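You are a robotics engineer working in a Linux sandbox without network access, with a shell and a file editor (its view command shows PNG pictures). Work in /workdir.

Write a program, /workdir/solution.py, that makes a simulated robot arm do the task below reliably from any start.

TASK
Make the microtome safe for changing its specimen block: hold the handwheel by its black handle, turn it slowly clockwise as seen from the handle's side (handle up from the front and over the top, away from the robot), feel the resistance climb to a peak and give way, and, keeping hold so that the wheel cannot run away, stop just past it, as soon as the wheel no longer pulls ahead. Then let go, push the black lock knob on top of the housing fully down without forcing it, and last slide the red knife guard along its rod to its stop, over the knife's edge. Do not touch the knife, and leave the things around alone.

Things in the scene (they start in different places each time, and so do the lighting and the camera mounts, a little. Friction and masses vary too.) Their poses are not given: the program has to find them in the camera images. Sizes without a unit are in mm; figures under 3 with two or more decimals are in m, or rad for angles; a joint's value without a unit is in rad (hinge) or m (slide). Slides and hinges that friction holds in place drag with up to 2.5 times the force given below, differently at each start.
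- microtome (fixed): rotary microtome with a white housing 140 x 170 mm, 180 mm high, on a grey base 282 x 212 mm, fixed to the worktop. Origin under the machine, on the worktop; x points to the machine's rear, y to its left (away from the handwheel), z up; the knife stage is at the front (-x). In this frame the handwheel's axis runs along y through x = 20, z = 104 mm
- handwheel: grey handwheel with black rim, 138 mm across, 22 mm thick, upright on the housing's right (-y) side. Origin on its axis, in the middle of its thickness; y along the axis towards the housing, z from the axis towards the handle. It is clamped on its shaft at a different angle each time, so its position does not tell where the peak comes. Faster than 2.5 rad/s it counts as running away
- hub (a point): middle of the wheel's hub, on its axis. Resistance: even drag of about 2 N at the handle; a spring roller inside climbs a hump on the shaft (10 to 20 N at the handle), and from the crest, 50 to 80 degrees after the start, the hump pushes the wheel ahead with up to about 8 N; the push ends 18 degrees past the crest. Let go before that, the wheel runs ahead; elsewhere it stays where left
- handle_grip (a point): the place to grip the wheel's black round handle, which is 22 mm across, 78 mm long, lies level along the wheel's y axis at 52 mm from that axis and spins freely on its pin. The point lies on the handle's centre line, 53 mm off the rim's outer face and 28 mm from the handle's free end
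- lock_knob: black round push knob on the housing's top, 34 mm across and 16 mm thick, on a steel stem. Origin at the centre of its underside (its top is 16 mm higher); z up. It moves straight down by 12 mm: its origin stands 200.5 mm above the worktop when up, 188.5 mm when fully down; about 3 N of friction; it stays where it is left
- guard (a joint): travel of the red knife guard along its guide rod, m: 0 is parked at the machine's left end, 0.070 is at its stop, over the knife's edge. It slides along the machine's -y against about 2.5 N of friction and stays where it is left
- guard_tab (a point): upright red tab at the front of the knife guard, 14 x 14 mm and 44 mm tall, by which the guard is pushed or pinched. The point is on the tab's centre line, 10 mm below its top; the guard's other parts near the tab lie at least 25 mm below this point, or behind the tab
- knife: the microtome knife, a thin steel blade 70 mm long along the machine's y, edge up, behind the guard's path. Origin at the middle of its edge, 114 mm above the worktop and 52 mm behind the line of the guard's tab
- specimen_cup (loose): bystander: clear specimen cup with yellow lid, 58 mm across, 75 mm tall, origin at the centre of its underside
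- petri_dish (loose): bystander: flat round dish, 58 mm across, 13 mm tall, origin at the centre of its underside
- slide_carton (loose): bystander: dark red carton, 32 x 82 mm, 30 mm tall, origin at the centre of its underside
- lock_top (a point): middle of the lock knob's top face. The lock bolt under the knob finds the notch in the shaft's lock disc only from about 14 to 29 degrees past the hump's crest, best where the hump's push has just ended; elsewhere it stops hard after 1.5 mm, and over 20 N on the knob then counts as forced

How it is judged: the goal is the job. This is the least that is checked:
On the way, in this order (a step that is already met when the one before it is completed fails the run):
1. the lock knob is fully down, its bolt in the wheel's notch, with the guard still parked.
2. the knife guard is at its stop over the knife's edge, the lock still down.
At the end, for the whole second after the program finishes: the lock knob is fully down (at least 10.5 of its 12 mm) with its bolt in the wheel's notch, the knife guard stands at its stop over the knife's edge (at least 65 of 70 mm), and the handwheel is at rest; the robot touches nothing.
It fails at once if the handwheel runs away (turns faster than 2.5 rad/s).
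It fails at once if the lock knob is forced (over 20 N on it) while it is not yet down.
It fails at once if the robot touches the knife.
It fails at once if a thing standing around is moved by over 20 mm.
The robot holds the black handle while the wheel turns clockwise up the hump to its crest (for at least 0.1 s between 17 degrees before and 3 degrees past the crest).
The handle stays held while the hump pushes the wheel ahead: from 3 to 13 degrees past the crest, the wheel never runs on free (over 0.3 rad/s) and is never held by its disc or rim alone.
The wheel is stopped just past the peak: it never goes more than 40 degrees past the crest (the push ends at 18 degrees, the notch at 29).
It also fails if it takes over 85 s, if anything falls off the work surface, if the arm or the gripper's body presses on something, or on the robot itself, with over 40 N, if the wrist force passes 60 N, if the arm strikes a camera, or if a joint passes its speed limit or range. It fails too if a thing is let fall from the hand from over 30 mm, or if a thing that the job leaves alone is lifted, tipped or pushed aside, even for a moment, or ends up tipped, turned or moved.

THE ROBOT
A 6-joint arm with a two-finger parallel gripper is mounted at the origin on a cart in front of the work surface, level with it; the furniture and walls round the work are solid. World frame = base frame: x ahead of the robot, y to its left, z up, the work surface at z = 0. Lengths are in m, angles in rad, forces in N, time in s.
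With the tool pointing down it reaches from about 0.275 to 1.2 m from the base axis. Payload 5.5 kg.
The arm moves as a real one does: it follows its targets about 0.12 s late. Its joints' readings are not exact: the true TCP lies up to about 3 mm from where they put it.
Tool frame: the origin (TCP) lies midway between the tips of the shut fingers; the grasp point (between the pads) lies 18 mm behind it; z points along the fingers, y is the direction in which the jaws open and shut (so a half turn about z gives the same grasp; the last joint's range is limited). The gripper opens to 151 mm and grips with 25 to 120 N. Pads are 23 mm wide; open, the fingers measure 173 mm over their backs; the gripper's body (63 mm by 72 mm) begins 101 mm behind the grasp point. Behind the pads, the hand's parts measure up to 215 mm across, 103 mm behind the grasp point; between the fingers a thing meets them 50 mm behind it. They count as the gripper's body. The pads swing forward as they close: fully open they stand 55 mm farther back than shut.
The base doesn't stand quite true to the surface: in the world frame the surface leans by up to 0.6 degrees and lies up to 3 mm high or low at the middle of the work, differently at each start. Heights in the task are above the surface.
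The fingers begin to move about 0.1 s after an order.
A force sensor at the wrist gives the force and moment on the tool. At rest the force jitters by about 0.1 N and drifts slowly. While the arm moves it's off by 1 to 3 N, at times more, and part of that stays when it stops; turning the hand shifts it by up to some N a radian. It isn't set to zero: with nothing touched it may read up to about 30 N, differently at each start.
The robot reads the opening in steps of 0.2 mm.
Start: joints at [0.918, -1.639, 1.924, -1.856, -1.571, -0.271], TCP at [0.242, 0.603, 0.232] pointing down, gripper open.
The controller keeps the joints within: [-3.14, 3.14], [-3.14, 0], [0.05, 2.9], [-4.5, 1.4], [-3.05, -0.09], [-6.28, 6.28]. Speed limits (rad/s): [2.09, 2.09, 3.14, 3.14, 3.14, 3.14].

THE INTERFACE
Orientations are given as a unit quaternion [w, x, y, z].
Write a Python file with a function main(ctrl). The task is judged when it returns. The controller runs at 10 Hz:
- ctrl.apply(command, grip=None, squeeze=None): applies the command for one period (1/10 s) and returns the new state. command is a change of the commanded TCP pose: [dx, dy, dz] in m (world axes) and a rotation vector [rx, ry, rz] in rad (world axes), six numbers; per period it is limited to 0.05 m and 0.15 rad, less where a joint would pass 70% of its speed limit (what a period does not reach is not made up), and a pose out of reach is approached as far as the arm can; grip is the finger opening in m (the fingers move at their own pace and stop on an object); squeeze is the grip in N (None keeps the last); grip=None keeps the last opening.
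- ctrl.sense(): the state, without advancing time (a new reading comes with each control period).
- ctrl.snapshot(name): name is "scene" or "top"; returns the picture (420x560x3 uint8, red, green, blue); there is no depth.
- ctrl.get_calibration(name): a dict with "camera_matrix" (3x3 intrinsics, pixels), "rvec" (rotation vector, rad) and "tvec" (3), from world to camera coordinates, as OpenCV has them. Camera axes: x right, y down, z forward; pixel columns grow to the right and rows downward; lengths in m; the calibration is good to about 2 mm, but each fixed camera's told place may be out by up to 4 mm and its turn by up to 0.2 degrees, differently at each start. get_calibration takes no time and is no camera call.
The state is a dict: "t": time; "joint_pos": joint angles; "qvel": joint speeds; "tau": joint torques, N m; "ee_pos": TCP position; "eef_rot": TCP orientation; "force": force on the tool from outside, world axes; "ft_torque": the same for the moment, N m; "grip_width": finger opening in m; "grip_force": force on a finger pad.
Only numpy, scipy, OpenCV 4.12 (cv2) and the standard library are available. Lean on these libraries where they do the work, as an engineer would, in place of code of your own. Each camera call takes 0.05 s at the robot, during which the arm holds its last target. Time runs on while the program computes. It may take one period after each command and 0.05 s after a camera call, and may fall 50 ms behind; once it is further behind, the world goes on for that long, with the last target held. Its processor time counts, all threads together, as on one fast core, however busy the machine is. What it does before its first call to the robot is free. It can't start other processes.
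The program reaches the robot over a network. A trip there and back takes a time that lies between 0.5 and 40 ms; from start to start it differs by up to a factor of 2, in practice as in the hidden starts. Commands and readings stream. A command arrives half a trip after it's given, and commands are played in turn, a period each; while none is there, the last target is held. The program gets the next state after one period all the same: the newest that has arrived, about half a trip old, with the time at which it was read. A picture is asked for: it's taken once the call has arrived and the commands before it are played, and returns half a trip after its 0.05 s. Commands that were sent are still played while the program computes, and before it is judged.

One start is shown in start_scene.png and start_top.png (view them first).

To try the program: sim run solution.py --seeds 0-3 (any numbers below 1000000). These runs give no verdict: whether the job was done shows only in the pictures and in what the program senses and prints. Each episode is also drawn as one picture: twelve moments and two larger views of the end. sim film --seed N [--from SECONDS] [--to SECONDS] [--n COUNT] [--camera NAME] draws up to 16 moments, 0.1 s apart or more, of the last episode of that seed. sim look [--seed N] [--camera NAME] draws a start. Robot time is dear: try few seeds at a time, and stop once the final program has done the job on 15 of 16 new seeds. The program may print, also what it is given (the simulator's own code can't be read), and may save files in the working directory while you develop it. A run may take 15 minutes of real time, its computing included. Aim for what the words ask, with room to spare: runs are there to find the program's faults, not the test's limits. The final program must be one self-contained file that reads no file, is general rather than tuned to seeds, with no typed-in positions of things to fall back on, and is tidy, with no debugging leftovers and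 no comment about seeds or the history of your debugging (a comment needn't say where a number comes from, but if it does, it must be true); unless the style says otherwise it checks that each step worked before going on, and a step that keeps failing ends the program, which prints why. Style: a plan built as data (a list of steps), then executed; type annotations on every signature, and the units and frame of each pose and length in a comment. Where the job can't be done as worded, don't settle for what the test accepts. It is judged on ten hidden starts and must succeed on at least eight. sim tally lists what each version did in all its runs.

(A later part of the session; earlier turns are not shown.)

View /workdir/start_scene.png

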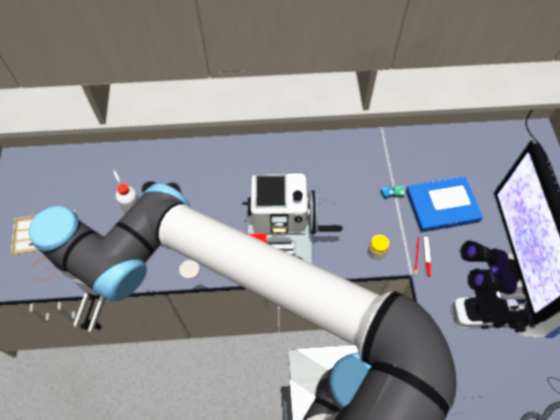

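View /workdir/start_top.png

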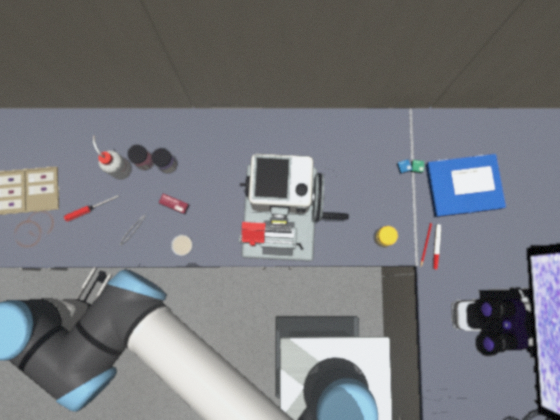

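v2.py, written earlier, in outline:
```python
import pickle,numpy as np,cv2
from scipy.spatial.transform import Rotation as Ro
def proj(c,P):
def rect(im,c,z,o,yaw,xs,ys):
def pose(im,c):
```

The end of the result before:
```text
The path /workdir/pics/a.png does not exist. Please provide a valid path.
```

```bash
cd /workdir; cat > v4.py <<'E'
from v2 import *
import time
def template(xs,ys):
    X,Y=np.meshgrid(xs,ys,indexing='ij')
    from scipy.special import ndtr
    def box(cx,cy,sx,sy):return ndtr((sx/2-abs(X-cx))/.0025)*ndtr((sy/2-abs(Y-cy))/.0025)
    return (.48+.52*box(.045,0,.138,.168)-.3*box(.052,.026,.116,.096)-.55*box(.052,.026,.108,.088)).astype(np.float32),X,Y
def mpose(im,c):
    g=im.mean(2);st=.004
    xs=np.arange(-.04,.13,st);ys=np.arange(-.1,.1,st)
    T,X,Y=template(xs,ys);T[np.hypot(X-.03,Y+.052)<.017]=.15
    best=(-1,)
    gx=np.arange(.1,1.1,st);gy=np.arange(-.7,.8,st)
    for yaw in np.radians(np.arange(-30,31,5)):
        r=cv2.matchTemplate(rect(g,c,.182,(0,0),yaw,gx,gy),T,cv2.TM_CCOEFF_NORMED)
        _,v,_,(j,i)=cv2.minMaxLoc(r)
        if v>best[0]:best=(v,yaw,Ro.from_euler('z',yaw).apply([gx[i]-xs[0],gy[j]-ys[0],0])[:2])
    v,yaw,o=best
    from scipy.optimize import least_squares
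    from scipy.ndimage import map_coordinates
    T,X,Y=template(np.arange(-.017,.125,.002),np.arange(-.092,.092,.002))
    m=np.hypot((X-.025)/1.4,Y+.052)>.027;T=T[m];P=np.stack([X[m],Y[m],0*T+.182],-1)
    def f(p):
        u=proj(c,Ro.from_euler('z',p[2]).apply(P)+[p[0],p[1],0]);return map_coordinates(g.astype(float),u.T[::-1],order=1)-p[3]*T-p[4]
    r=least_squares(f,[*o,yaw,220,0],x_scale='jac',loss='soft_l1',f_scale=15)
    return r.x[:2],r.x[2],v
if __name__=='__main__':
  rows=[];PO={};AV=[]
  for cam in('top','scene'):
    T=[]
    for i in range(0,14):
        d=pickle.load(open(f'd/s{i}.pkl','rb'));im=np.mean(d[cam],0).astype(np.float32);c=d[cam+'_c']
        t=time.time();o,yaw,s=mpose(im,c);print(cam,i,(o*1000).round(1),np.degrees(yaw).round(2),round(s,2),round(time.time()-t,2));PO[cam,i]=(o,yaw)
        if i>7:T.append(rect(im,c,.12,o,yaw,np.arange(.0,-.2,-.0005),np.arange(.13,-.02,-.0005)))
    rows.append(np.hstack(T))
  pickle.dump(PO,open('d/po.pkl','wb'))
  cv2.imwrite('pics/r.png',np.vstack(rows).clip(0,255).astype(np.uint8)[:,:,::-1])
E
python3 v4.py
```

View /workdir/pics/r.png

View /workdir/pics/film_14_12.png

```text
top 0 [561.  148.3] -7.9 0.9 0.34
top 1 [550.2 255.4] 8.33 0.91 0.18
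top 2 [4.0020000e+02 2.7247254e+06] -40384.71 1.0 0.15
top 3 [528.3 140.8] 1.93 0.9 0.16
top 4 [569.7 185.7] -6.82 0.9 0.19
top 5 [ 4.1460000e+02 -1.9304671e+06] -31080.61 1.0 0.13
top 6 [555.6 158.2] -1.19 0.89 0.24
top 7 [558.1 242.5] -3.94 0.9 0.14
top 8 [3.1160000e+02 5.2290827e+06] 61820.95 1.0 0.13
top 9 [ 4.3890000e+02 -1.7113977e+06] -318369.71 1.0 0.14
top 10 [5.7930000e+02 1.2896733e+06] -88396.69 1.0 0.19
top 11 [5.3940000e+02 4.8593719e+06] 192004.12 1.0 0.14
top 12 [537.8 253.3] -4.81 0.9 0.19
top 13 [572.  237.1] -3.89 0.91 0.14
scene 0 [553.8 148.9] -8.4 0.93 0.15
scene 1 [ 4.8830000e+02 -5.8588635e+06] 20130.61 1.0 0.14
scene 2 [535.9 159.5] -7.05 0.92 0.14
scene 3 [529.4 143.7] 1.8 0.92 0.14
scene 4 [572.8 186.9] -6.87 0.92 0.14
scene 5 [567.7 229.2] -3.34 0.92 0.13
scene 6 [559.4 161.7] -1.79 0.93 0.15
scene 7 [554.  243.1] -4.68 0.93 0.14
scene 8 [548.4 257. ] 5.26 0.92 0.16
scene 9 [568.7 157.3] 5.27 0.9 0.17
scene 10 [576.7 142.1] -6.01 0.92 0.16
scene 11 [523.  183.9] -7.42 0.91 0.16
scene 12 [538.9 249.4] -5.27 0.93 0.23
scene 13 [569.6 237. ] -4.04 0.93 0.21
```

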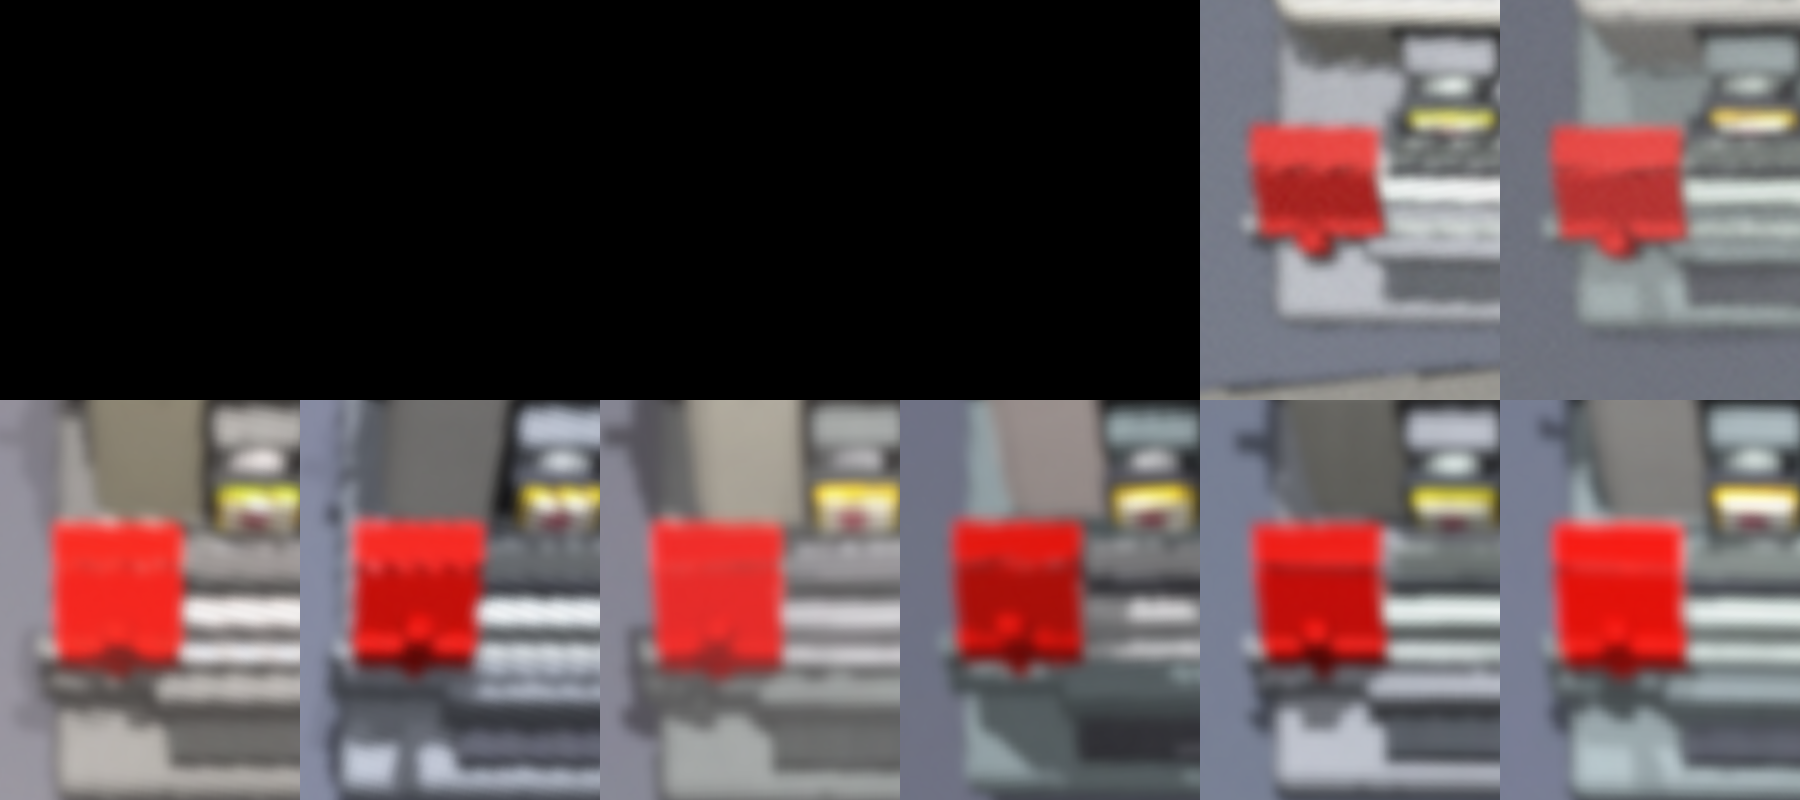

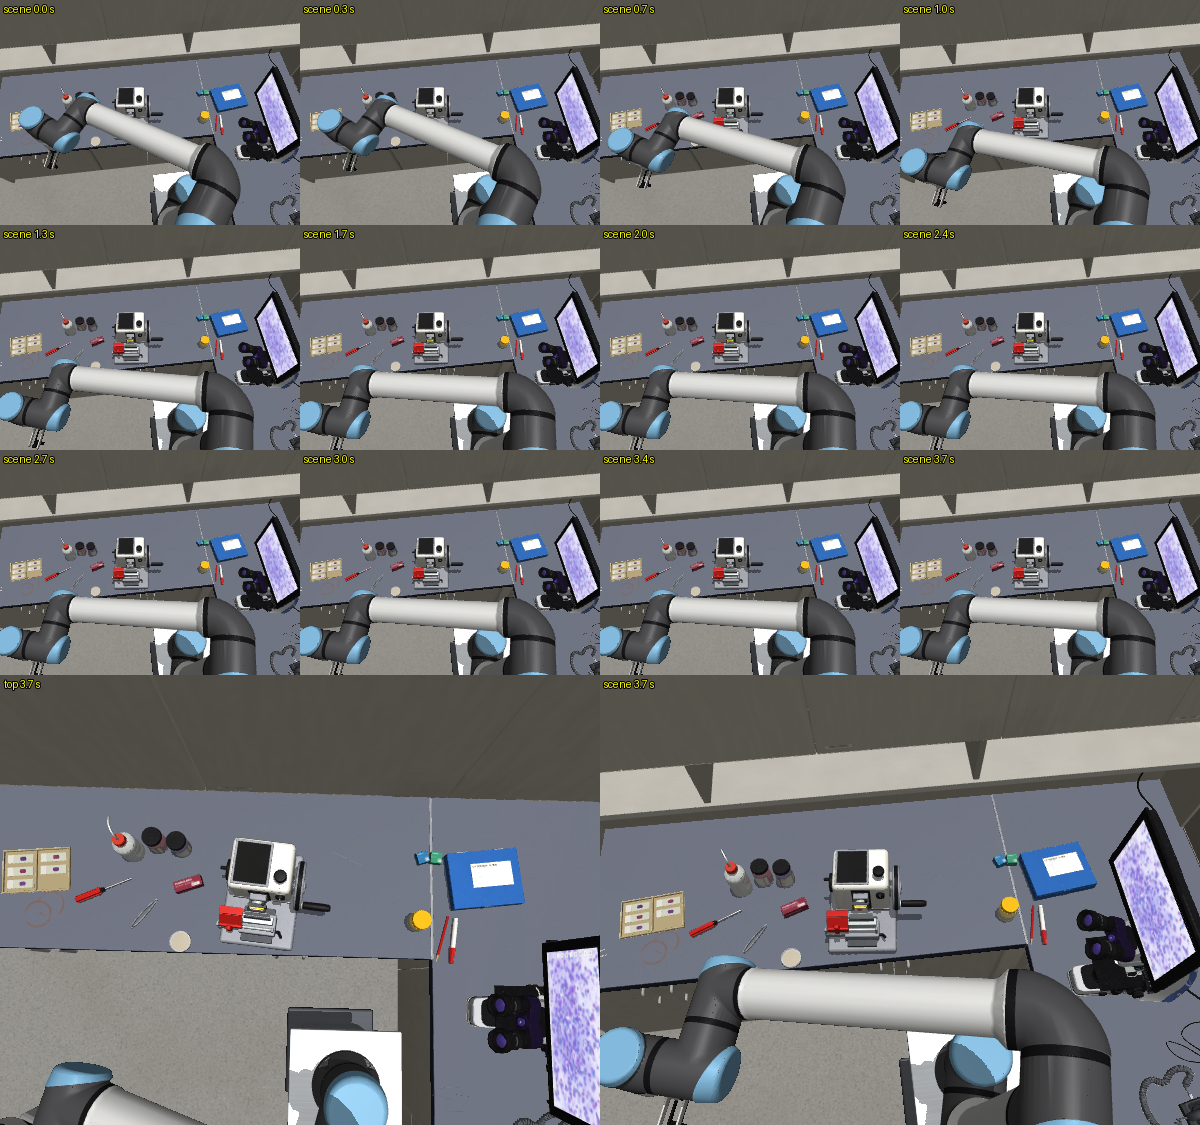

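```bash
cd /workdir; python3 - <<'E'
s=open('v4.py').read()
s=s.replace("r=cv2.matchTemplate(rect(g,c,.182,(0,0),yaw,gx,gy),T,cv2.TM_CCOEFF_NORMED)","G=rect(g,c,.182,(0,0),yaw,gx,gy);r=cv2.matchTemplate(G,T,cv2.TM_CCOEFF_NORMED)*(cv2.matchTemplate(G,T,cv2.TM_CCOEFF)>60*T.var()*T.size)")
open('v4.py','w').write(s)
E
python3 v4.py | sort -k2n; cat > v5.py <<'E'
from v2 import *
PO=pickle.load(open('d/po.pkl','rb'))
def av(cam,z,xs,ys,ids):
    A=[]
    for i in ids:
        d=pickle.load(open(f'd/s{i}.pkl','rb'));A.append(rect(np.mean(d[cam],0).astype(np.float32),d[cam+'_c'],z,*PO[cam,i],xs,ys))
    return np.mean(A,0)
def tile(cam,z,cx,cy,ids,h=.04,red=False):
    a=av(cam,z,np.linspace(cx+h,cx-h,400),np.linspace(cy+h,cy-h,400),ids)
    if red:a=np.repeat((a[...,:1]-110)*1.8,3,2)
    a=a.clip(0,255).astype(np.uint8)
    for k in range(0,400,50):a[k,::4]=a[::4,k]=(0,255,0) if k!=200 else (0,0,255)
    return a
cv2.imwrite('pics/r.png',np.vstack([np.hstack([tile(c,.135,-.122,.07,range(8,14),red=True),tile(c,.2085,.02,-.052,range(14)),tile(c,.104,.02,-.11,range(14),.08),tile(c,.125,-.07,.07,range(8,14))]) for c in('top','scene')])[:,:,::-1])
for i in (8,9,10):
  d=pickle.load(open(f'd/s{i}.pkl','rb'));L=[]
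  for cam in('top','scene'):
    col=np.mean(d[cam],0)[:150,280].mean(1);g=np.diff(col);r=np.argmax(g>.6*g.max())+1.;c=d[cam+'_c'];R=cv2.Rodrigues(c['rvec'])[0]
    L.append(((-R.T@c['tvec'])[[0,2]],(R.T@np.linalg.solve(c['camera_matrix'],[280,r,1]))[[0,2]]))
  t=np.linalg.solve(np.c_[L[0][1],-L[1][1]],L[1][0]-L[0][0]);print('cabinet edge',L[0][0]+t[0]*L[0][1])
E
python3 v5.py
```

View /workdir/pics/r.png

```text
scene 0 [553.8 148.9] -8.4 0.93 0.19
top 0 [561.  148.3] -7.9 0.9 0.33
scene 1 [553.6 254.1] 7.99 0.92 0.19
top 1 [550.2 255.4] 8.33 0.91 0.24
scene 2 [535.9 159.5] -7.05 0.92 0.2
top 2 [542. 153.] -6.45 0.89 0.25
scene 3 [529.4 143.7] 1.8 0.92 0.18
top 3 [528.3 140.8] 1.93 0.9 0.22
scene 4 [572.8 186.9] -6.87 0.92 0.19
top 4 [569.7 185.7] -6.82 0.9 0.26
scene 5 [567.7 229.2] -3.34 0.92 0.17
top 5 [564.5 227.7] -3.28 0.91 0.25
scene 6 [559.4 161.7] -1.79 0.93 0.24
top 6 [555.6 158.2] -1.19 0.89 0.24
scene 7 [554.  243.1] -4.68 0.93 0.2
top 7 [558.1 242.5] -3.94 0.9 0.24
scene 8 [548.4 257. ] 5.26 0.92 0.17
top 8 [542. 256.] 5.54 0.9 0.22
scene 9 [568.7 157.3] 5.27 0.9 0.17
top 9 [575.8 153.1] 5.71 0.88 0.18
scene 10 [576.7 142.1] -6.01 0.92 0.16
top 10 [574.8 140.5] -5.66 0.91 0.18
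scene 11 [523.  183.9] -7.42 0.91 0.16
top 11 [525.1 182.8] -7.24 0.89 0.17
scene 12 [538.9 249.4] -5.27 0.93 0.17
top 12 [537.8 253.3] -4.81 0.9 0.19
scene 13 [569.6 237. ] -4.04 0.93 0.16
top 13 [572.  237.1] -3.89 0.91 0.17
cabinet edge [0.60143881 0.66331128]
cabinet edge [0.51474915 0.7468574 ]
cabinet edge [0.52654619 0.73717342]
```

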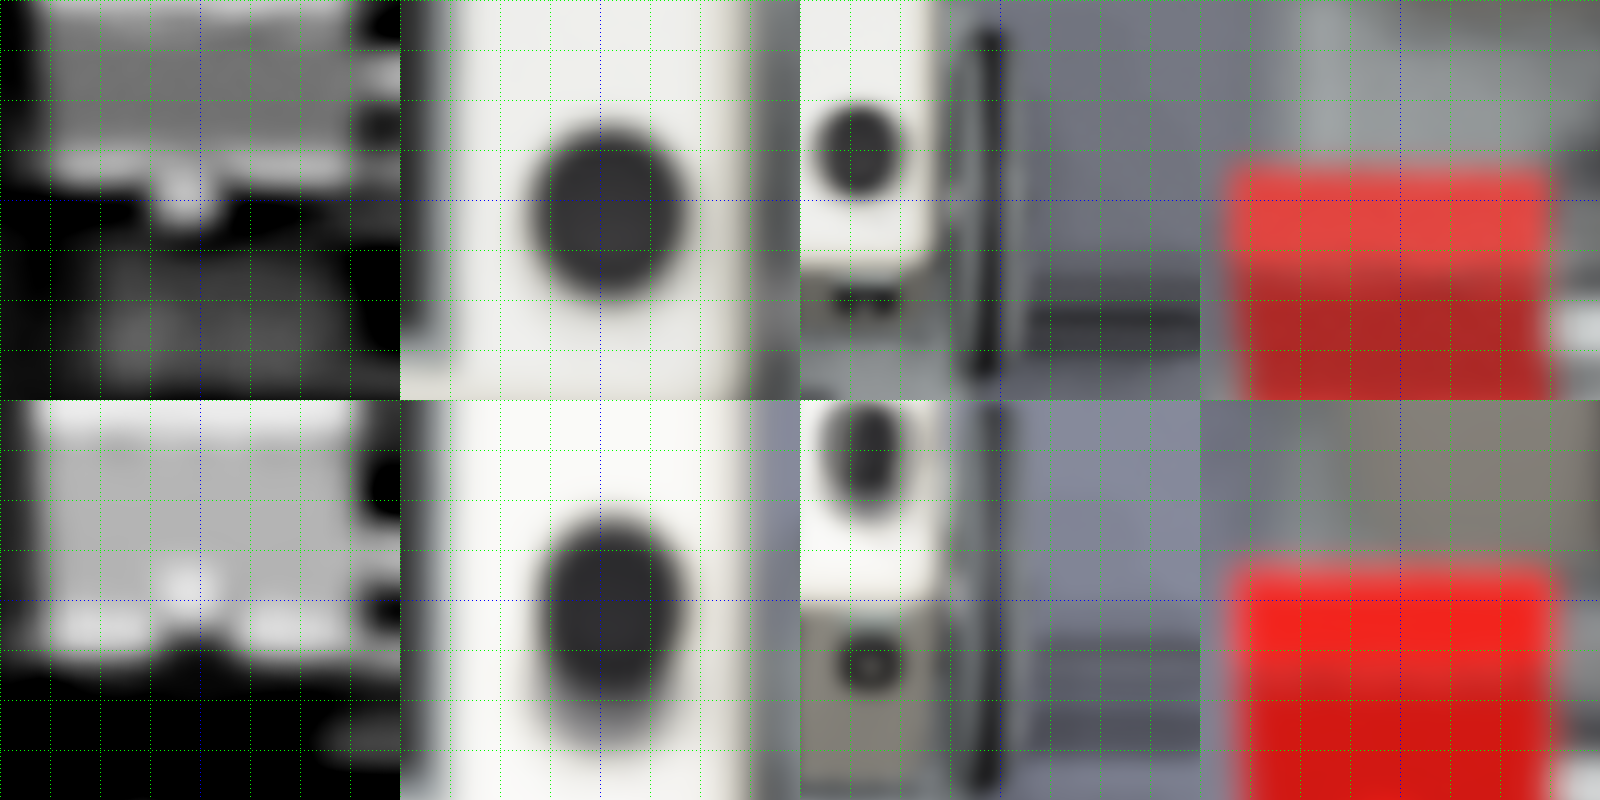

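```bash
cd /workdir; cat > v6.py <<'E'
from v2 import *
d=pickle.load(open('d/s8.pkl','rb'));o=[]
for cam in('top','scene'):
    im=np.mean(d[cam],0);o.append(cv2.resize((im[:200]*1.7).clip(0,255).astype(np.uint8),None,fx=3,fy=3))
cv2.imwrite('pics/a.png',np.vstack(o)[:,:,::-1])
for i in range(6,14):
  d=pickle.load(open(f'd/s{i}.pkl','rb'));L=[]
  for cam in('top','scene'):
    col=np.mean(d[cam],0)[:150,280].mean(1);g=np.diff(col);r=np.argmax(g>6)+2.;c=d[cam+'_c'];R=cv2.Rodrigues(c['rvec'])[0]
    L.append(((-R.T@c['tvec'])[[0,2]],(R.T@np.linalg.solve(c['camera_matrix'],[280,r,1]))[[0,2]]));print(r,L[-1],end=' ')
  t=np.linalg.solve(np.c_[L[0][1],-L[1][1]],L[1][0]-L[0][0]);print('cabinet edge',L[0][0]+t[0]*L[0][1],t)
E
python3 v6.py
```

View /workdir/pics/a.png

```text
109.0 (array([0.30997046, 1.4643806 ]), array([ 0.35878449, -0.95980433])) 79.0 (array([-0.19392182,  1.53075709]), array([ 0.70139729, -0.76083666])) cabinet edge [0.61191609 0.65662908] [0.84157937 1.14890365]
108.0 (array([0.31042891, 1.43102137]), array([ 0.36222892, -0.95908874])) 77.0 (array([-0.24246117,  1.49414568]), array([ 0.73260939, -0.73298892])) cabinet edge [0.60793077 0.6433132 ] [0.82130895 1.16077128]
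111.0 (array([0.29484741, 1.45148522]), array([ 0.37679528, -0.95204033])) 81.0 (array([-0.23279256,  1.52133707]), array([ 0.72110692, -0.74167474])) cabinet edge [0.61046072 0.65403204] [0.83762542 1.16938731]
109.0 (array([0.29701473, 1.4577524 ]), array([ 0.37688363, -0.95284531])) 69.0 (array([-0.21421335,  1.50289442]), array([ 0.72006751, -0.74681166])) cabinet edge [0.62233165 0.63527915] [0.86317605 1.16175913]
114.0 (array([0.31330526, 1.4670383 ]), array([ 0.35050324, -0.96067841])) 73.0 (array([-0.22500518,  1.50377486]), array([ 0.72734435, -0.74190966])) cabinet edge [0.61104179 0.65098577] [0.84945443 1.14945139]
120.0 (array([0.28732767, 1.42778491]), array([ 0.37212946, -0.94984041])) 73.0 (array([-0.24029112,  1.51417981]), array([ 0.72270281, -0.74681379])) cabinet edge [0.58936921 0.65684015] [0.81165715 1.14799655]
114.0 (array([0.28691067, 1.46349961]), array([ 0.37119318, -0.95289887])) 69.0 (array([-0.21535447,  1.51132687]), array([ 0.71678476, -0.75294696])) cabinet edge [0.60324609 0.65142744] [0.85221234 1.14204515]
144.0 (array([0.3230326 , 1.44036414]), array([ 0.27681538, -0.9727391 ])) 68.0 (array([-0.20791739,  1.5052934 ]), array([ 0.71860577, -0.75247159])) cabinet edge [0.52208452 0.74088861] [0.71907826 1.01585868]
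```

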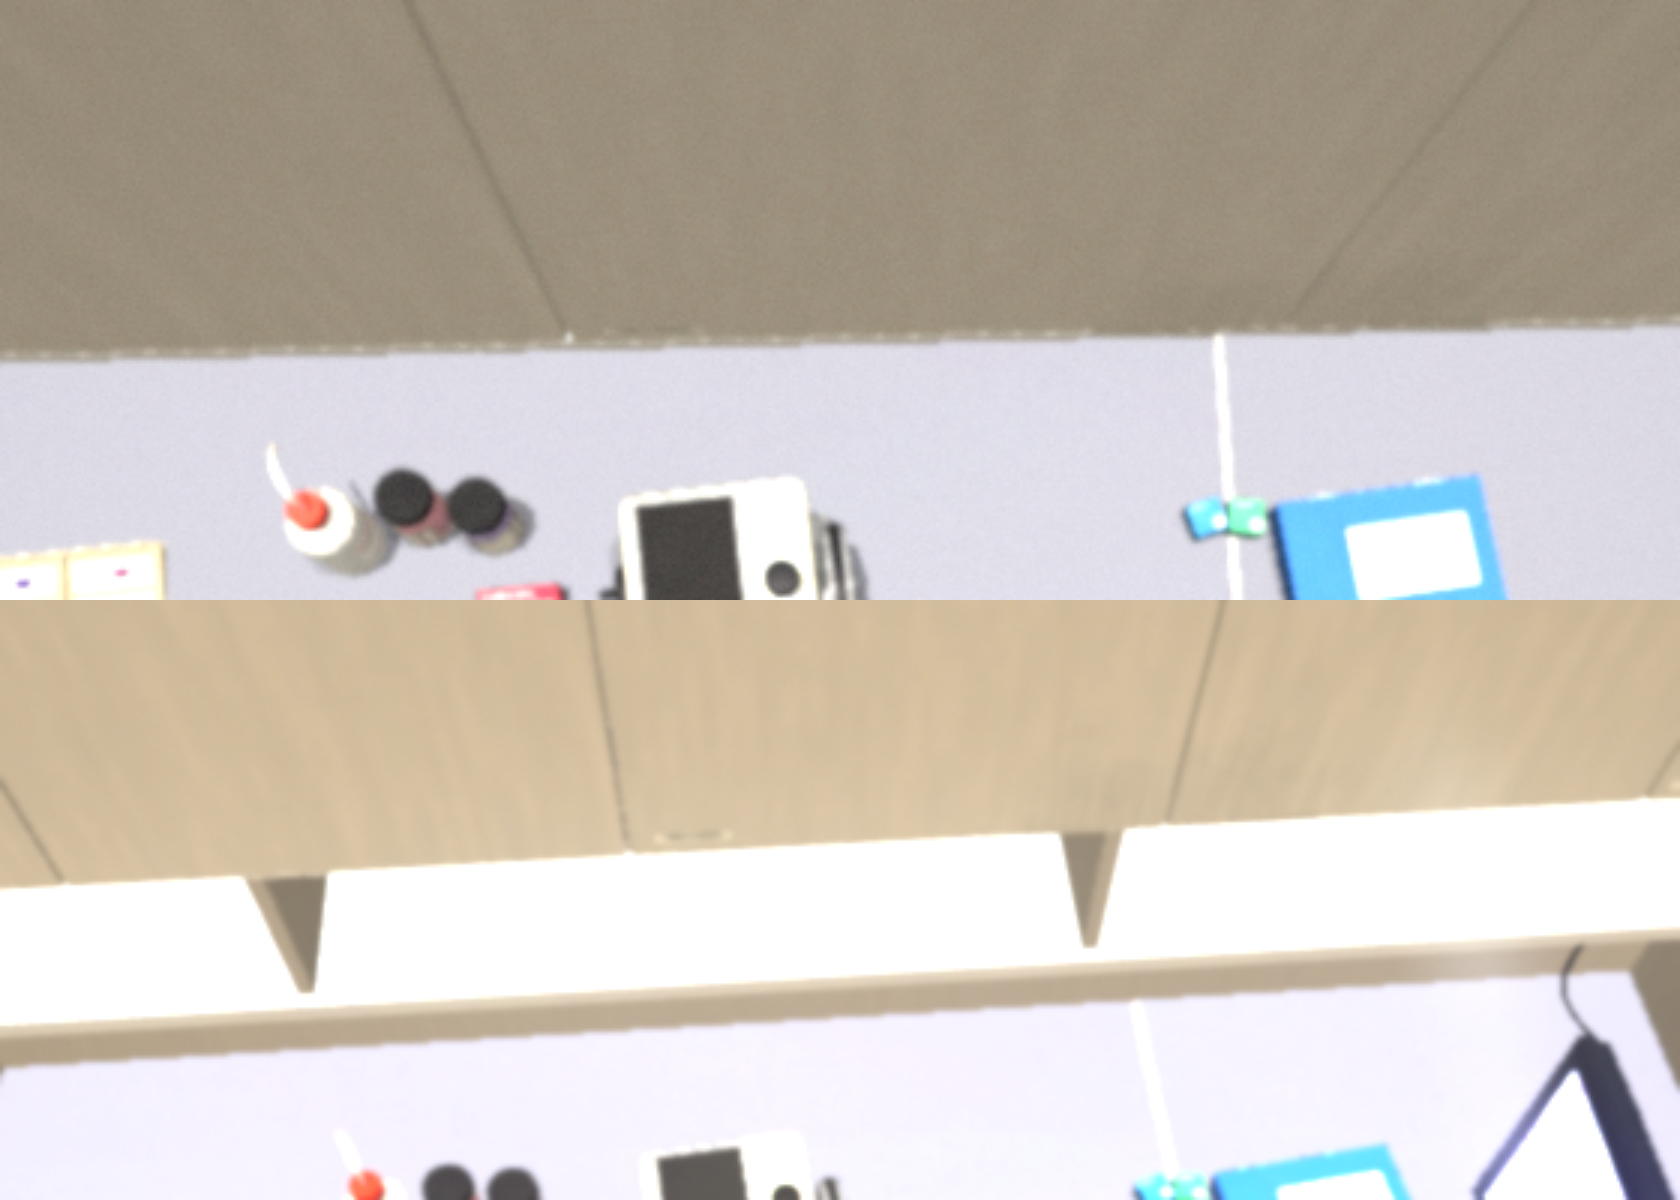

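```bash
cd /workdir; cat > base.py <<'E'
"""Make a rotary microtome safe: turn its wheel just past the hump, lock it, cover the knife.

Units are m, rad, N and s throughout. Frames:
  world    the robot's base: x ahead, y left, z up
  machine  on the worktop under the microtome: x to its rear, y to its left, z up
  tool     at the TCP: z along the fingers, y along the jaws' travel
The wheel angle is 0 with the handle at the front and grows as the handle goes over the top.
"""
from dataclasses import dataclass
from typing import Any, Callable, Optional, Sequence

import cv2
import numpy as np
from numpy.typing import ArrayLike
from scipy.ndimage import map_coordinates
from scipy.optimize import least_squares
from scipy.spatial.transform import Rotation
from scipy.special import ndtr

Array = np.ndarray

PERIOD = 0.1  # s
CAMERAS = ("top", "scene")
UP = np.array([0.0, 0.0, 1.0])  # unit vector, world and machine frames

# The shape of the microtome: m, machine frame. Rectangles are (centre x, centre y, size x, size y).
LID_HEIGHT = 0.182  # the housing's top with its tray
LID = (0.047, 0.0, 0.138, 0.168)
TRAY_RIM = (0.054, 0.026, 0.116, 0.096)
TRAY_MAT = (0.054, 0.026, 0.108, 0.088)
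CRANK_CENTRE = np.array([0.020, -0.170, 0.104])  # the wheel's axis, abreast of the grip point
CRANK_RADIUS = 0.052
HANDLE_DIAMETER = 0.022
KNOB_TOP = np.array([0.020, -0.054, 0.2165])  # with the knob up
KNOB_RADIUS = 0.017
KNOB_TRAVEL = 0.012
TAB_TOP = np.array([-0.119, 0.072, 0.136])  # with the guard parked
TAB_WIDTH = 0.014
GUARD_ROOF = np.array([-0.071, 0.072, 0.125])  # its middle, with the guard parked
GUARD_TRAVEL = 0.070


class StepFailed(Exception):
    """A step did not have the effect that it should have."""


# ---------------------------------------------------------------- geometry

@dataclass(frozen=True)
class Frame:
    """The pose of the machine frame in the world."""

    origin: Array  # m, world
    yaw: float  # rad, about the world's z

    @property
    def rotation(self) -> Rotation:
        return Rotation.from_euler("z", self.yaw)

    def point(self, local: ArrayLike) -> Array:
        """Points of any array shape: m, machine frame to m, world."""
        return self.vector(local) + self.origin

    def vector(self, local: ArrayLike) -> Array:
        """Vectors of any array shape: machine axes to world axes."""
        return np.asarray(local) @ self.rotation.as_matrix().T


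def spoke(angle: float) -> Array:
    """Unit vector (machine axes) from the wheel's axis to the handle at a wheel angle (rad)."""
    return np.array([-np.cos(angle), 0.0, np.sin(angle)])


def grid(xs: ArrayLike, ys: ArrayLike, zs: ArrayLike) -> Array:
    """All combinations of the coordinates, as an array of points in their unit and frame."""
    return np.stack(np.meshgrid(xs, ys, zs, indexing="ij"), axis=-1).squeeze()


# ---------------------------------------------------------------- vision

@dataclass(frozen=True)
class View:
    """A picture together with its camera's calibration."""

    image: Array  # red, green, blue, 0 to 255
    calibration: dict[str, Array]

    def sample(self, channel: Array, points: Array) -> Array:
        """The values of a one-channel image where the points (m, world) appear in it."""
        rotation = cv2.Rodrigues(self.calibration["rvec"])[0]
        rays = (points @ rotation.T + self.calibration["tvec"]) @ self.calibration["camera_matrix"].T
        pixels = [rays[..., 1] / rays[..., 2], rays[..., 0] / rays[..., 2]]
        return map_coordinates(channel, pixels, order=1)

    def grey(self) -> Array:
        return cv2.cvtColor(self.image, cv2.COLOR_RGB2GRAY)


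def lid_pattern(points: Array) -> Array:
    """The brightness (0 to 1) of the housing's top at the points (m, machine), without the knob."""
    blur = 0.0025  # m, on the lid

    def patch(x: float, y: float, size_x: float, size_y: float) -> Array:
        return (ndtr((size_x / 2 - abs(points[..., 0] - x)) / blur)
                * ndtr((size_y / 2 - abs(points[..., 1] - y)) / blur))

    return 0.48 + 0.52 * patch(*LID) - 0.30 * patch(*TRAY_RIM) - 0.55 * patch(*TRAY_MAT)


def knob_distance(points: Array) -> Array:
    """Distance (m) of lid points (m, machine) from the raised knob, as seen from the front."""
    parallax = np.array([0.008, 0.0])  # m, machine x and y
    return np.linalg.norm(points[..., :2] - KNOB_TOP[:2] - parallax, axis=-1)


def search_machine(view: View) -> Frame:
    """Find the housing's top by template matching over the space in front of the robot."""
    cell = 0.004  # m
    lid = grid(np.arange(-0.04, 0.13, cell), np.arange(-0.1, 0.1, cell), LID_HEIGHT)  # m, machine
    template = np.where(knob_distance(lid) < KNOB_RADIUS, 0.15, lid_pattern(lid)).astype(np.float32)
    # m, about the world's origin, in axes turned by the yaw on trial
    area = grid(np.arange(0.1, 1.1, cell), np.arange(-0.8, 0.8, cell), LID_HEIGHT)
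    least_contrast = 60 * template.var() * template.size
    grey = view.grey()
    matches = []
    for yaw in np.radians(np.arange(-30, 31, 5)):
        turned = Frame(np.zeros(3), yaw)
        plan_view = view.sample(grey, turned.point(area))
        scores = cv2.matchTemplate(plan_view, template, cv2.TM_CCOEFF_NORMED)
        scores[cv2.matchTemplate(plan_view, template, cv2.TM_CCOEFF) < least_contrast] = 0
        _, score, _, (column, row) = cv2.minMaxLoc(scores)
        matches.append((score, Frame(turned.point(area[row, column] - lid[0, 0]), yaw)))
    score, frame = max(matches, key=itemgetter(0))
    if score < 0.75:
        raise StepFailed(f"nothing looks like the microtome (best match {score:.2f})")
    return frame


def refine_machine(view: View, rough: Frame) -> Frame:
    """Align the pattern of the housing's top with the picture to a fraction of a pixel."""
    lid = grid(np.arange(-0.015, 0.127, 0.002), np.arange(-0.092, 0.092, 0.002), LID_HEIGHT)
    lid = lid[knob_distance(lid) > 1.8 * KNOB_RADIUS]  # m, machine
    pattern, grey = lid_pattern(lid), view.grey()

    def misfit(unknowns: Array) -> Array:
        x, y, yaw, gain, offset = unknowns
        seen = view.sample(grey, Frame(np.array([x, y, 0.0]), yaw).point(lid))
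        return seen - gain * pattern - offset

    grey = grey.astype(float)
    x, y, yaw, _, _ = least_squares(misfit, [*rough.origin[:2], rough.yaw, 220.0, 0.0],
                                    x_scale="jac", loss="soft_l1", f_scale=15.0).x
    return Frame(np.array([x, y, 0.0]), yaw)


def find_handle(views: Sequence[View], frames: Sequence[Frame]) -> float:
    """The wheel angle (rad) at which the handle's body is darkest in all the views at once."""
    across = np.linspace(-0.5, 0.5, 11) * HANDLE_DIAMETER
    body = grid(across, np.linspace(-0.02, 0.03, 11), across)  # m, machine axes, from the grip point
    body = body[np.hypot(body[..., 0], body[..., 2]) <= HANDLE_DIAMETER / 2 + 1e-6]
    angles = np.radians(np.arange(-180, 180, 0.5))
    grips = np.array([CRANK_CENTRE + CRANK_RADIUS * spoke(angle) for angle in angles])  # m, machine
    shades = np.array([view.sample(view.grey(), frame.point(grips[:, None] + body)).mean(axis=1)
                       for view, frame in zip(views, frames)])
    shades /= np.percentile(shades, 80, axis=1, keepdims=True)
    best = np.argmin(shades.sum(axis=0))
    if shades[:, best].max() > 0.7:
        raise StepFailed("the black handle is not to be seen beside the wheel")
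    return float(angles[best])


def find_guard(view: View, frame: Frame) -> float:
    """The guard's travel (m, along the machine's -y), from where its red roof is seen."""
    travels = np.arange(-0.05, GUARD_TRAVEL + 0.05, 0.0005)
    strip = GUARD_ROOF + grid(np.linspace(-0.005, 0.003, 5), -travels, 0.0)  # m, machine
    redness = view.image[..., 0] - view.image[..., 1:].max(axis=-1)
    profile = view.sample(redness, frame.point(strip)).mean(axis=0)
    if profile.max() < 50:
        raise StepFailed("the red guard is not to be seen on its rod")
    return float(np.median(travels[profile > profile.max() / 2]))


# ---------------------------------------------------------------- the arm

class Arm:
    """The controller, with a record of the commanded pose and a zero for the force sensor."""

    def __init__(self, ctrl: Any) -> None:
        self.ctrl = ctrl
        self.state = ctrl.sense()
        self.target = self.position  # commanded TCP: m, world
        self.attitude = Rotation.from_quat(self.state["eef_rot"], scalar_first=True)  # tool to world
        self.zero = np.array(self.state["force"])  # N, world axes

    @property
    def position(self) -> Array:
        """The measured TCP: m, world."""
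        return np.array(self.state["ee_pos"])

    @property
    def force(self) -> Array:
        """The force on the tool since the last tare: N, world axes."""
        return self.state["force"] - self.zero

    def step(self, target: Array, attitude: Optional[Rotation] = None,
             grip: Optional[float] = None, squeeze: Optional[float] = None) -> None:
        """Command a TCP pose (m, world; tool to world), opening (m) and grip (N) for one period."""
        attitude = self.attitude if attitude is None else attitude
        command = np.r_[target - self.target, (attitude * self.attitude.inv()).as_rotvec()]
        self.state = self.ctrl.apply(command, grip=grip, squeeze=squeeze)
        self.target, self.attitude = np.array(target), attitude

    def wait(self, duration: float) -> Array:
        """Stand still for a time (s); return the mean force in it (N, world axes)."""
        forces = []
        for _ in range(round(duration / PERIOD)):
            self.step(self.target)
            forces.append(self.force)
        return np.mean(forces, axis=0)

    def tare(self) -> None:
        """Come to rest, touching nothing, and take the force reading as zero."""
        self.wait(0.3)
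        self.zero = self.zero + self.wait(0.3)

    def move(self, goal: Array, attitude: Optional[Rotation] = None, speed: float = 0.25,
             grip: Optional[float] = None, force_limit: float = 25.0) -> None:
        """Move smoothly on a line to a pose (m, world; tool to world), at a mean speed in m/s."""
        start, first, force = self.target, self.attitude, self.force
        turn = np.zeros(3) if attitude is None else (attitude * first.inv()).as_rotvec()
        turn_rate = 0.8  # rad/s
        duration = max(np.linalg.norm(goal - start) / speed, np.linalg.norm(turn) / turn_rate, 0.5)
        for time in np.linspace(0, 1, int(np.ceil(duration / PERIOD)) + 1)[1:]:
            share = time * time * (3 - 2 * time)
            before = self.position
            self.step(start + share * (goal - start), Rotation.from_rotvec(share * turn) * first, grip)
            if np.linalg.norm(self.force - force) > force_limit:
                self.step(before)
                raise StepFailed(f"the hand met something at {before.round(3)} (m, world)")

    def set_jaws(self, opening: float) -> None:
        """Bring the empty jaws to an opening (m)."""
        for _ in range(30):
            self.step(self.target, grip=opening)
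            if abs(self.state["grip_width"] - opening) < 0.002:
                return
        raise StepFailed(f"the jaws stay at {self.state['grip_width'] * 1000:.0f} mm")

    def look(self, camera: str) -> View:
        """Take pictures and average them against noise."""
        image = np.mean([self.ctrl.snapshot(camera) for _ in range(3)], axis=0, dtype=np.float32)
        calibration = self.ctrl.get_calibration(camera)
        return View(image, {key: np.asarray(value, float) for key, value in calibration.items()})

E
sed -i 's/^from typing/from operator import itemgetter\nfrom typing/' base.py
cat > t1.py <<'E'
from base import *
import pickle,time
for i in range(14):
    d=pickle.load(open(f'd/s{i}.pkl','rb'));t=time.time()
    V=[View(np.mean(d[c],0,dtype=np.float32),d[c+'_c']) for c in CAMERAS];F=[refine_machine(v,search_machine(v)) for v in V]
    print(i,(F[0].origin*1e3).round(1),((F[0].origin-F[1].origin)*1e3).round(1),np.degrees([F[0].yaw,F[1].yaw,find_handle(V,F),find_handle(V[:1],F[:1]),find_handle(V[1:],F[1:])]).round(1),round(find_guard(V[0],F[0])*1e3,1),round(time.time()-t,2))
E
python3 t1.py
cat > logw.py <<'E'

_main=main
def main(ctrl):
    import pickle
    L=[];P=[]
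    class W:
        def __getattr__(s,n): return getattr(ctrl,n)
        def apply(s,c,grip=None,squeeze=None):
            import sys
            r=ctrl.apply(c,grip=grip,squeeze=squeeze);f=sys._getframe(2);n=[]
            while f and len(n)<4: n.append(f.f_code.co_name);f=f.f_back
            L.append(dict(r,cmd=np.array(c),who=n));return r
        def snapshot(s,n):
            im=ctrl.snapshot(n);P.append((n,im,ctrl.get_calibration(n)));return im
    try:_main(W())
    finally:
        fn='d/l_%d.pkl'%(int(abs(ctrl.get_calibration('top')['tvec'][0])*1e7));print(fn);pickle.dump((L,P),open(fn,'wb'))
E
cat > e1.py <<'E'
def main(ctrl):
    arm=Arm(ctrl);V=[arm.look(c) for c in CAMERAS];F=[refine_machine(v,search_machine(v)) for v in V];a=find_handle(V,F)
    m=Frame(np.mean([f.origin for f in F],0),np.mean([f.yaw for f in F]));print(m,np.degrees(a))
    R=m.rotation*Rotation.from_euler('y',-.3)*Rotation.from_matrix([[0,1,0],[1,0,0],[0,0,-1]])
    z=R.apply([0,0,1]);y=R.apply([0,1,0])
    g=m.point(CRANK_CENTRE+CRANK_RADIUS*spoke(a))+.018*z
    arm.move(m.point([-.16,.1,.28]),grip=.06)
    arm.move(m.point([-.1,-.17,.25]),R)
    arm.move(g-.05*z);arm.move(g,speed=.05,force_limit=10);arm.set_jaws(.04);arm.tare()
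    for w in np.r_[np.arange(.04,.016,-.001),[.016]*4]:
        arm.step(arm.target+y*np.clip(arm.force@y*2e-5,-.0006,.0006),grip=w,squeeze=25)
    for _ in range(6): arm.step(arm.target+y*np.clip(arm.force@y*1e-5,-.0006,.0006),grip=0,squeeze=60)
    turn(arm,m,a)
    arm.wait(1);arm.set_jaws(.06);arm.wait(.5);arm.move(arm.target-.06*z)
def turn(arm,m,a):
    pk=0;ap=a;a0=a
    while a<a0+np.radians(110):
        da=np.radians(.7);u=m.vector(spoke(a));t=m.vector(spoke(a+np.pi/2));f=arm.force
        if np.linalg.norm(f)>40:break
        if -f@t>pk:pk=-f@t;ap=a
        if pk>8 and -f@t<0 and a>ap+np.radians(36):break
        arm.step(arm.target+CRANK_RADIUS*(m.vector(spoke(a+da))-u)+np.clip((f-t*(f@t))*1e-5,-3e-4,3e-4));a+=da
E
cat base.py e1.py logw.py > dev.py; sim run dev.py --seeds 0-1
```

```text
0 [559.  148.5   0. ] [ 7.3 -0.7  0. ] [  -7.9   -8.4   50.   -68.5 -109.5] -0.5 0.77
1 [548.2 254.9   0. ] [-3.4  1.1  0. ] [  8.4   8.    6.  -18.  -61.5] -0.5 0.67
2 [539.9 153.2   0. ] [ 6.1 -6.5  0. ] [ -6.5  -7.1  33.  -50.5 -91. ] -0.2 0.67
3 [526.2 140.5   0. ] [-1.1 -3.   0. ] [  2.    1.8   2.5 -10.  -59. ] 0.3 0.61
4 [567.6 185.7   0. ] [-3.1 -1.3  0. ] [ -6.7  -6.8   8.5 -22.5 -65. ] -0.2 0.54
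5 [562.5 227.6   0. ] [-3.2 -1.7  0. ] [ -3.2  -3.3  -4.  -11.5 -54. ] -0.5 0.57
6 [553.6 158.1   0. ] [-3.7 -3.5  0. ] [ -1.1  -1.8  35.  -51.5 -91. ] -1.5 0.63
7 [556.  242.5   0. ] [ 4.1 -0.7  0. ] [ -3.9  -4.6  35.  -51.  -95.5] -0.5 0.57
8 [540.  255.6   0. ] [-6.4 -1.2  0. ] [  5.6   5.3  15.5 -27.  -74. ] -0.2 0.57
9 [573.7 152.8   0. ] [ 7.1 -4.2  0. ] [  5.7   5.3  48.  -69.   49. ] -1.0 0.57
10 [572.7 140.5   0. ] [-1.9 -1.7  0. ] [ -5.6  -6.   -8.5 -12.5 -50. ] -0.2 0.57
11 [523.1 183.    0. ] [ 2.2 -1.3  0. ] [ -7.3  -7.5  36.5 -53.5 -93.5] -0.2 0.58
12 [535.7 253.3   0. ] [-1.   3.8  0. ] [ -4.7  -5.2  -4.5  -9.5 -51. ] -0.5 0.55
13 [569.9 237.1   0. ] [2.4 0.  0. ] [ -3.8  -4.   36.5 -54.  -95. ] 0.5 0.58
seed 0: ran (29.27 s, 0.54 s of it while the program computed)
  peaks (forces smoothed over 0.04 s; joint_speed as a share of its limit): {'wrist_N': 25.51, 'joint_speed': 0.49}
  printed:
    Frame(origin=array([0.55534196, 0.14881514, 0.        ]), yaw=np.float64(-0.14190006416558032)) 50.0
    d/l_1628133.pkl
seed 1: ran (28.72 s, 0.46 s of it while the program computed)
  peaks (forces smoothed over 0.04 s; joint_speed as a share of its limit): {'wrist_N': 28.27, 'joint_speed': 0.49}
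  printed:
    Frame(origin=array([0.54989874, 0.25436247, 0.        ]), yaw=np.float64(0.1431786183209828)) 6.000000000000001
    d/l_1540464.pkl
seed 0 drawn, picture: /workdir/pics/film_16_0.png
seed 1 drawn, picture: /workdir/pics/film_16_1.png
2 run
```

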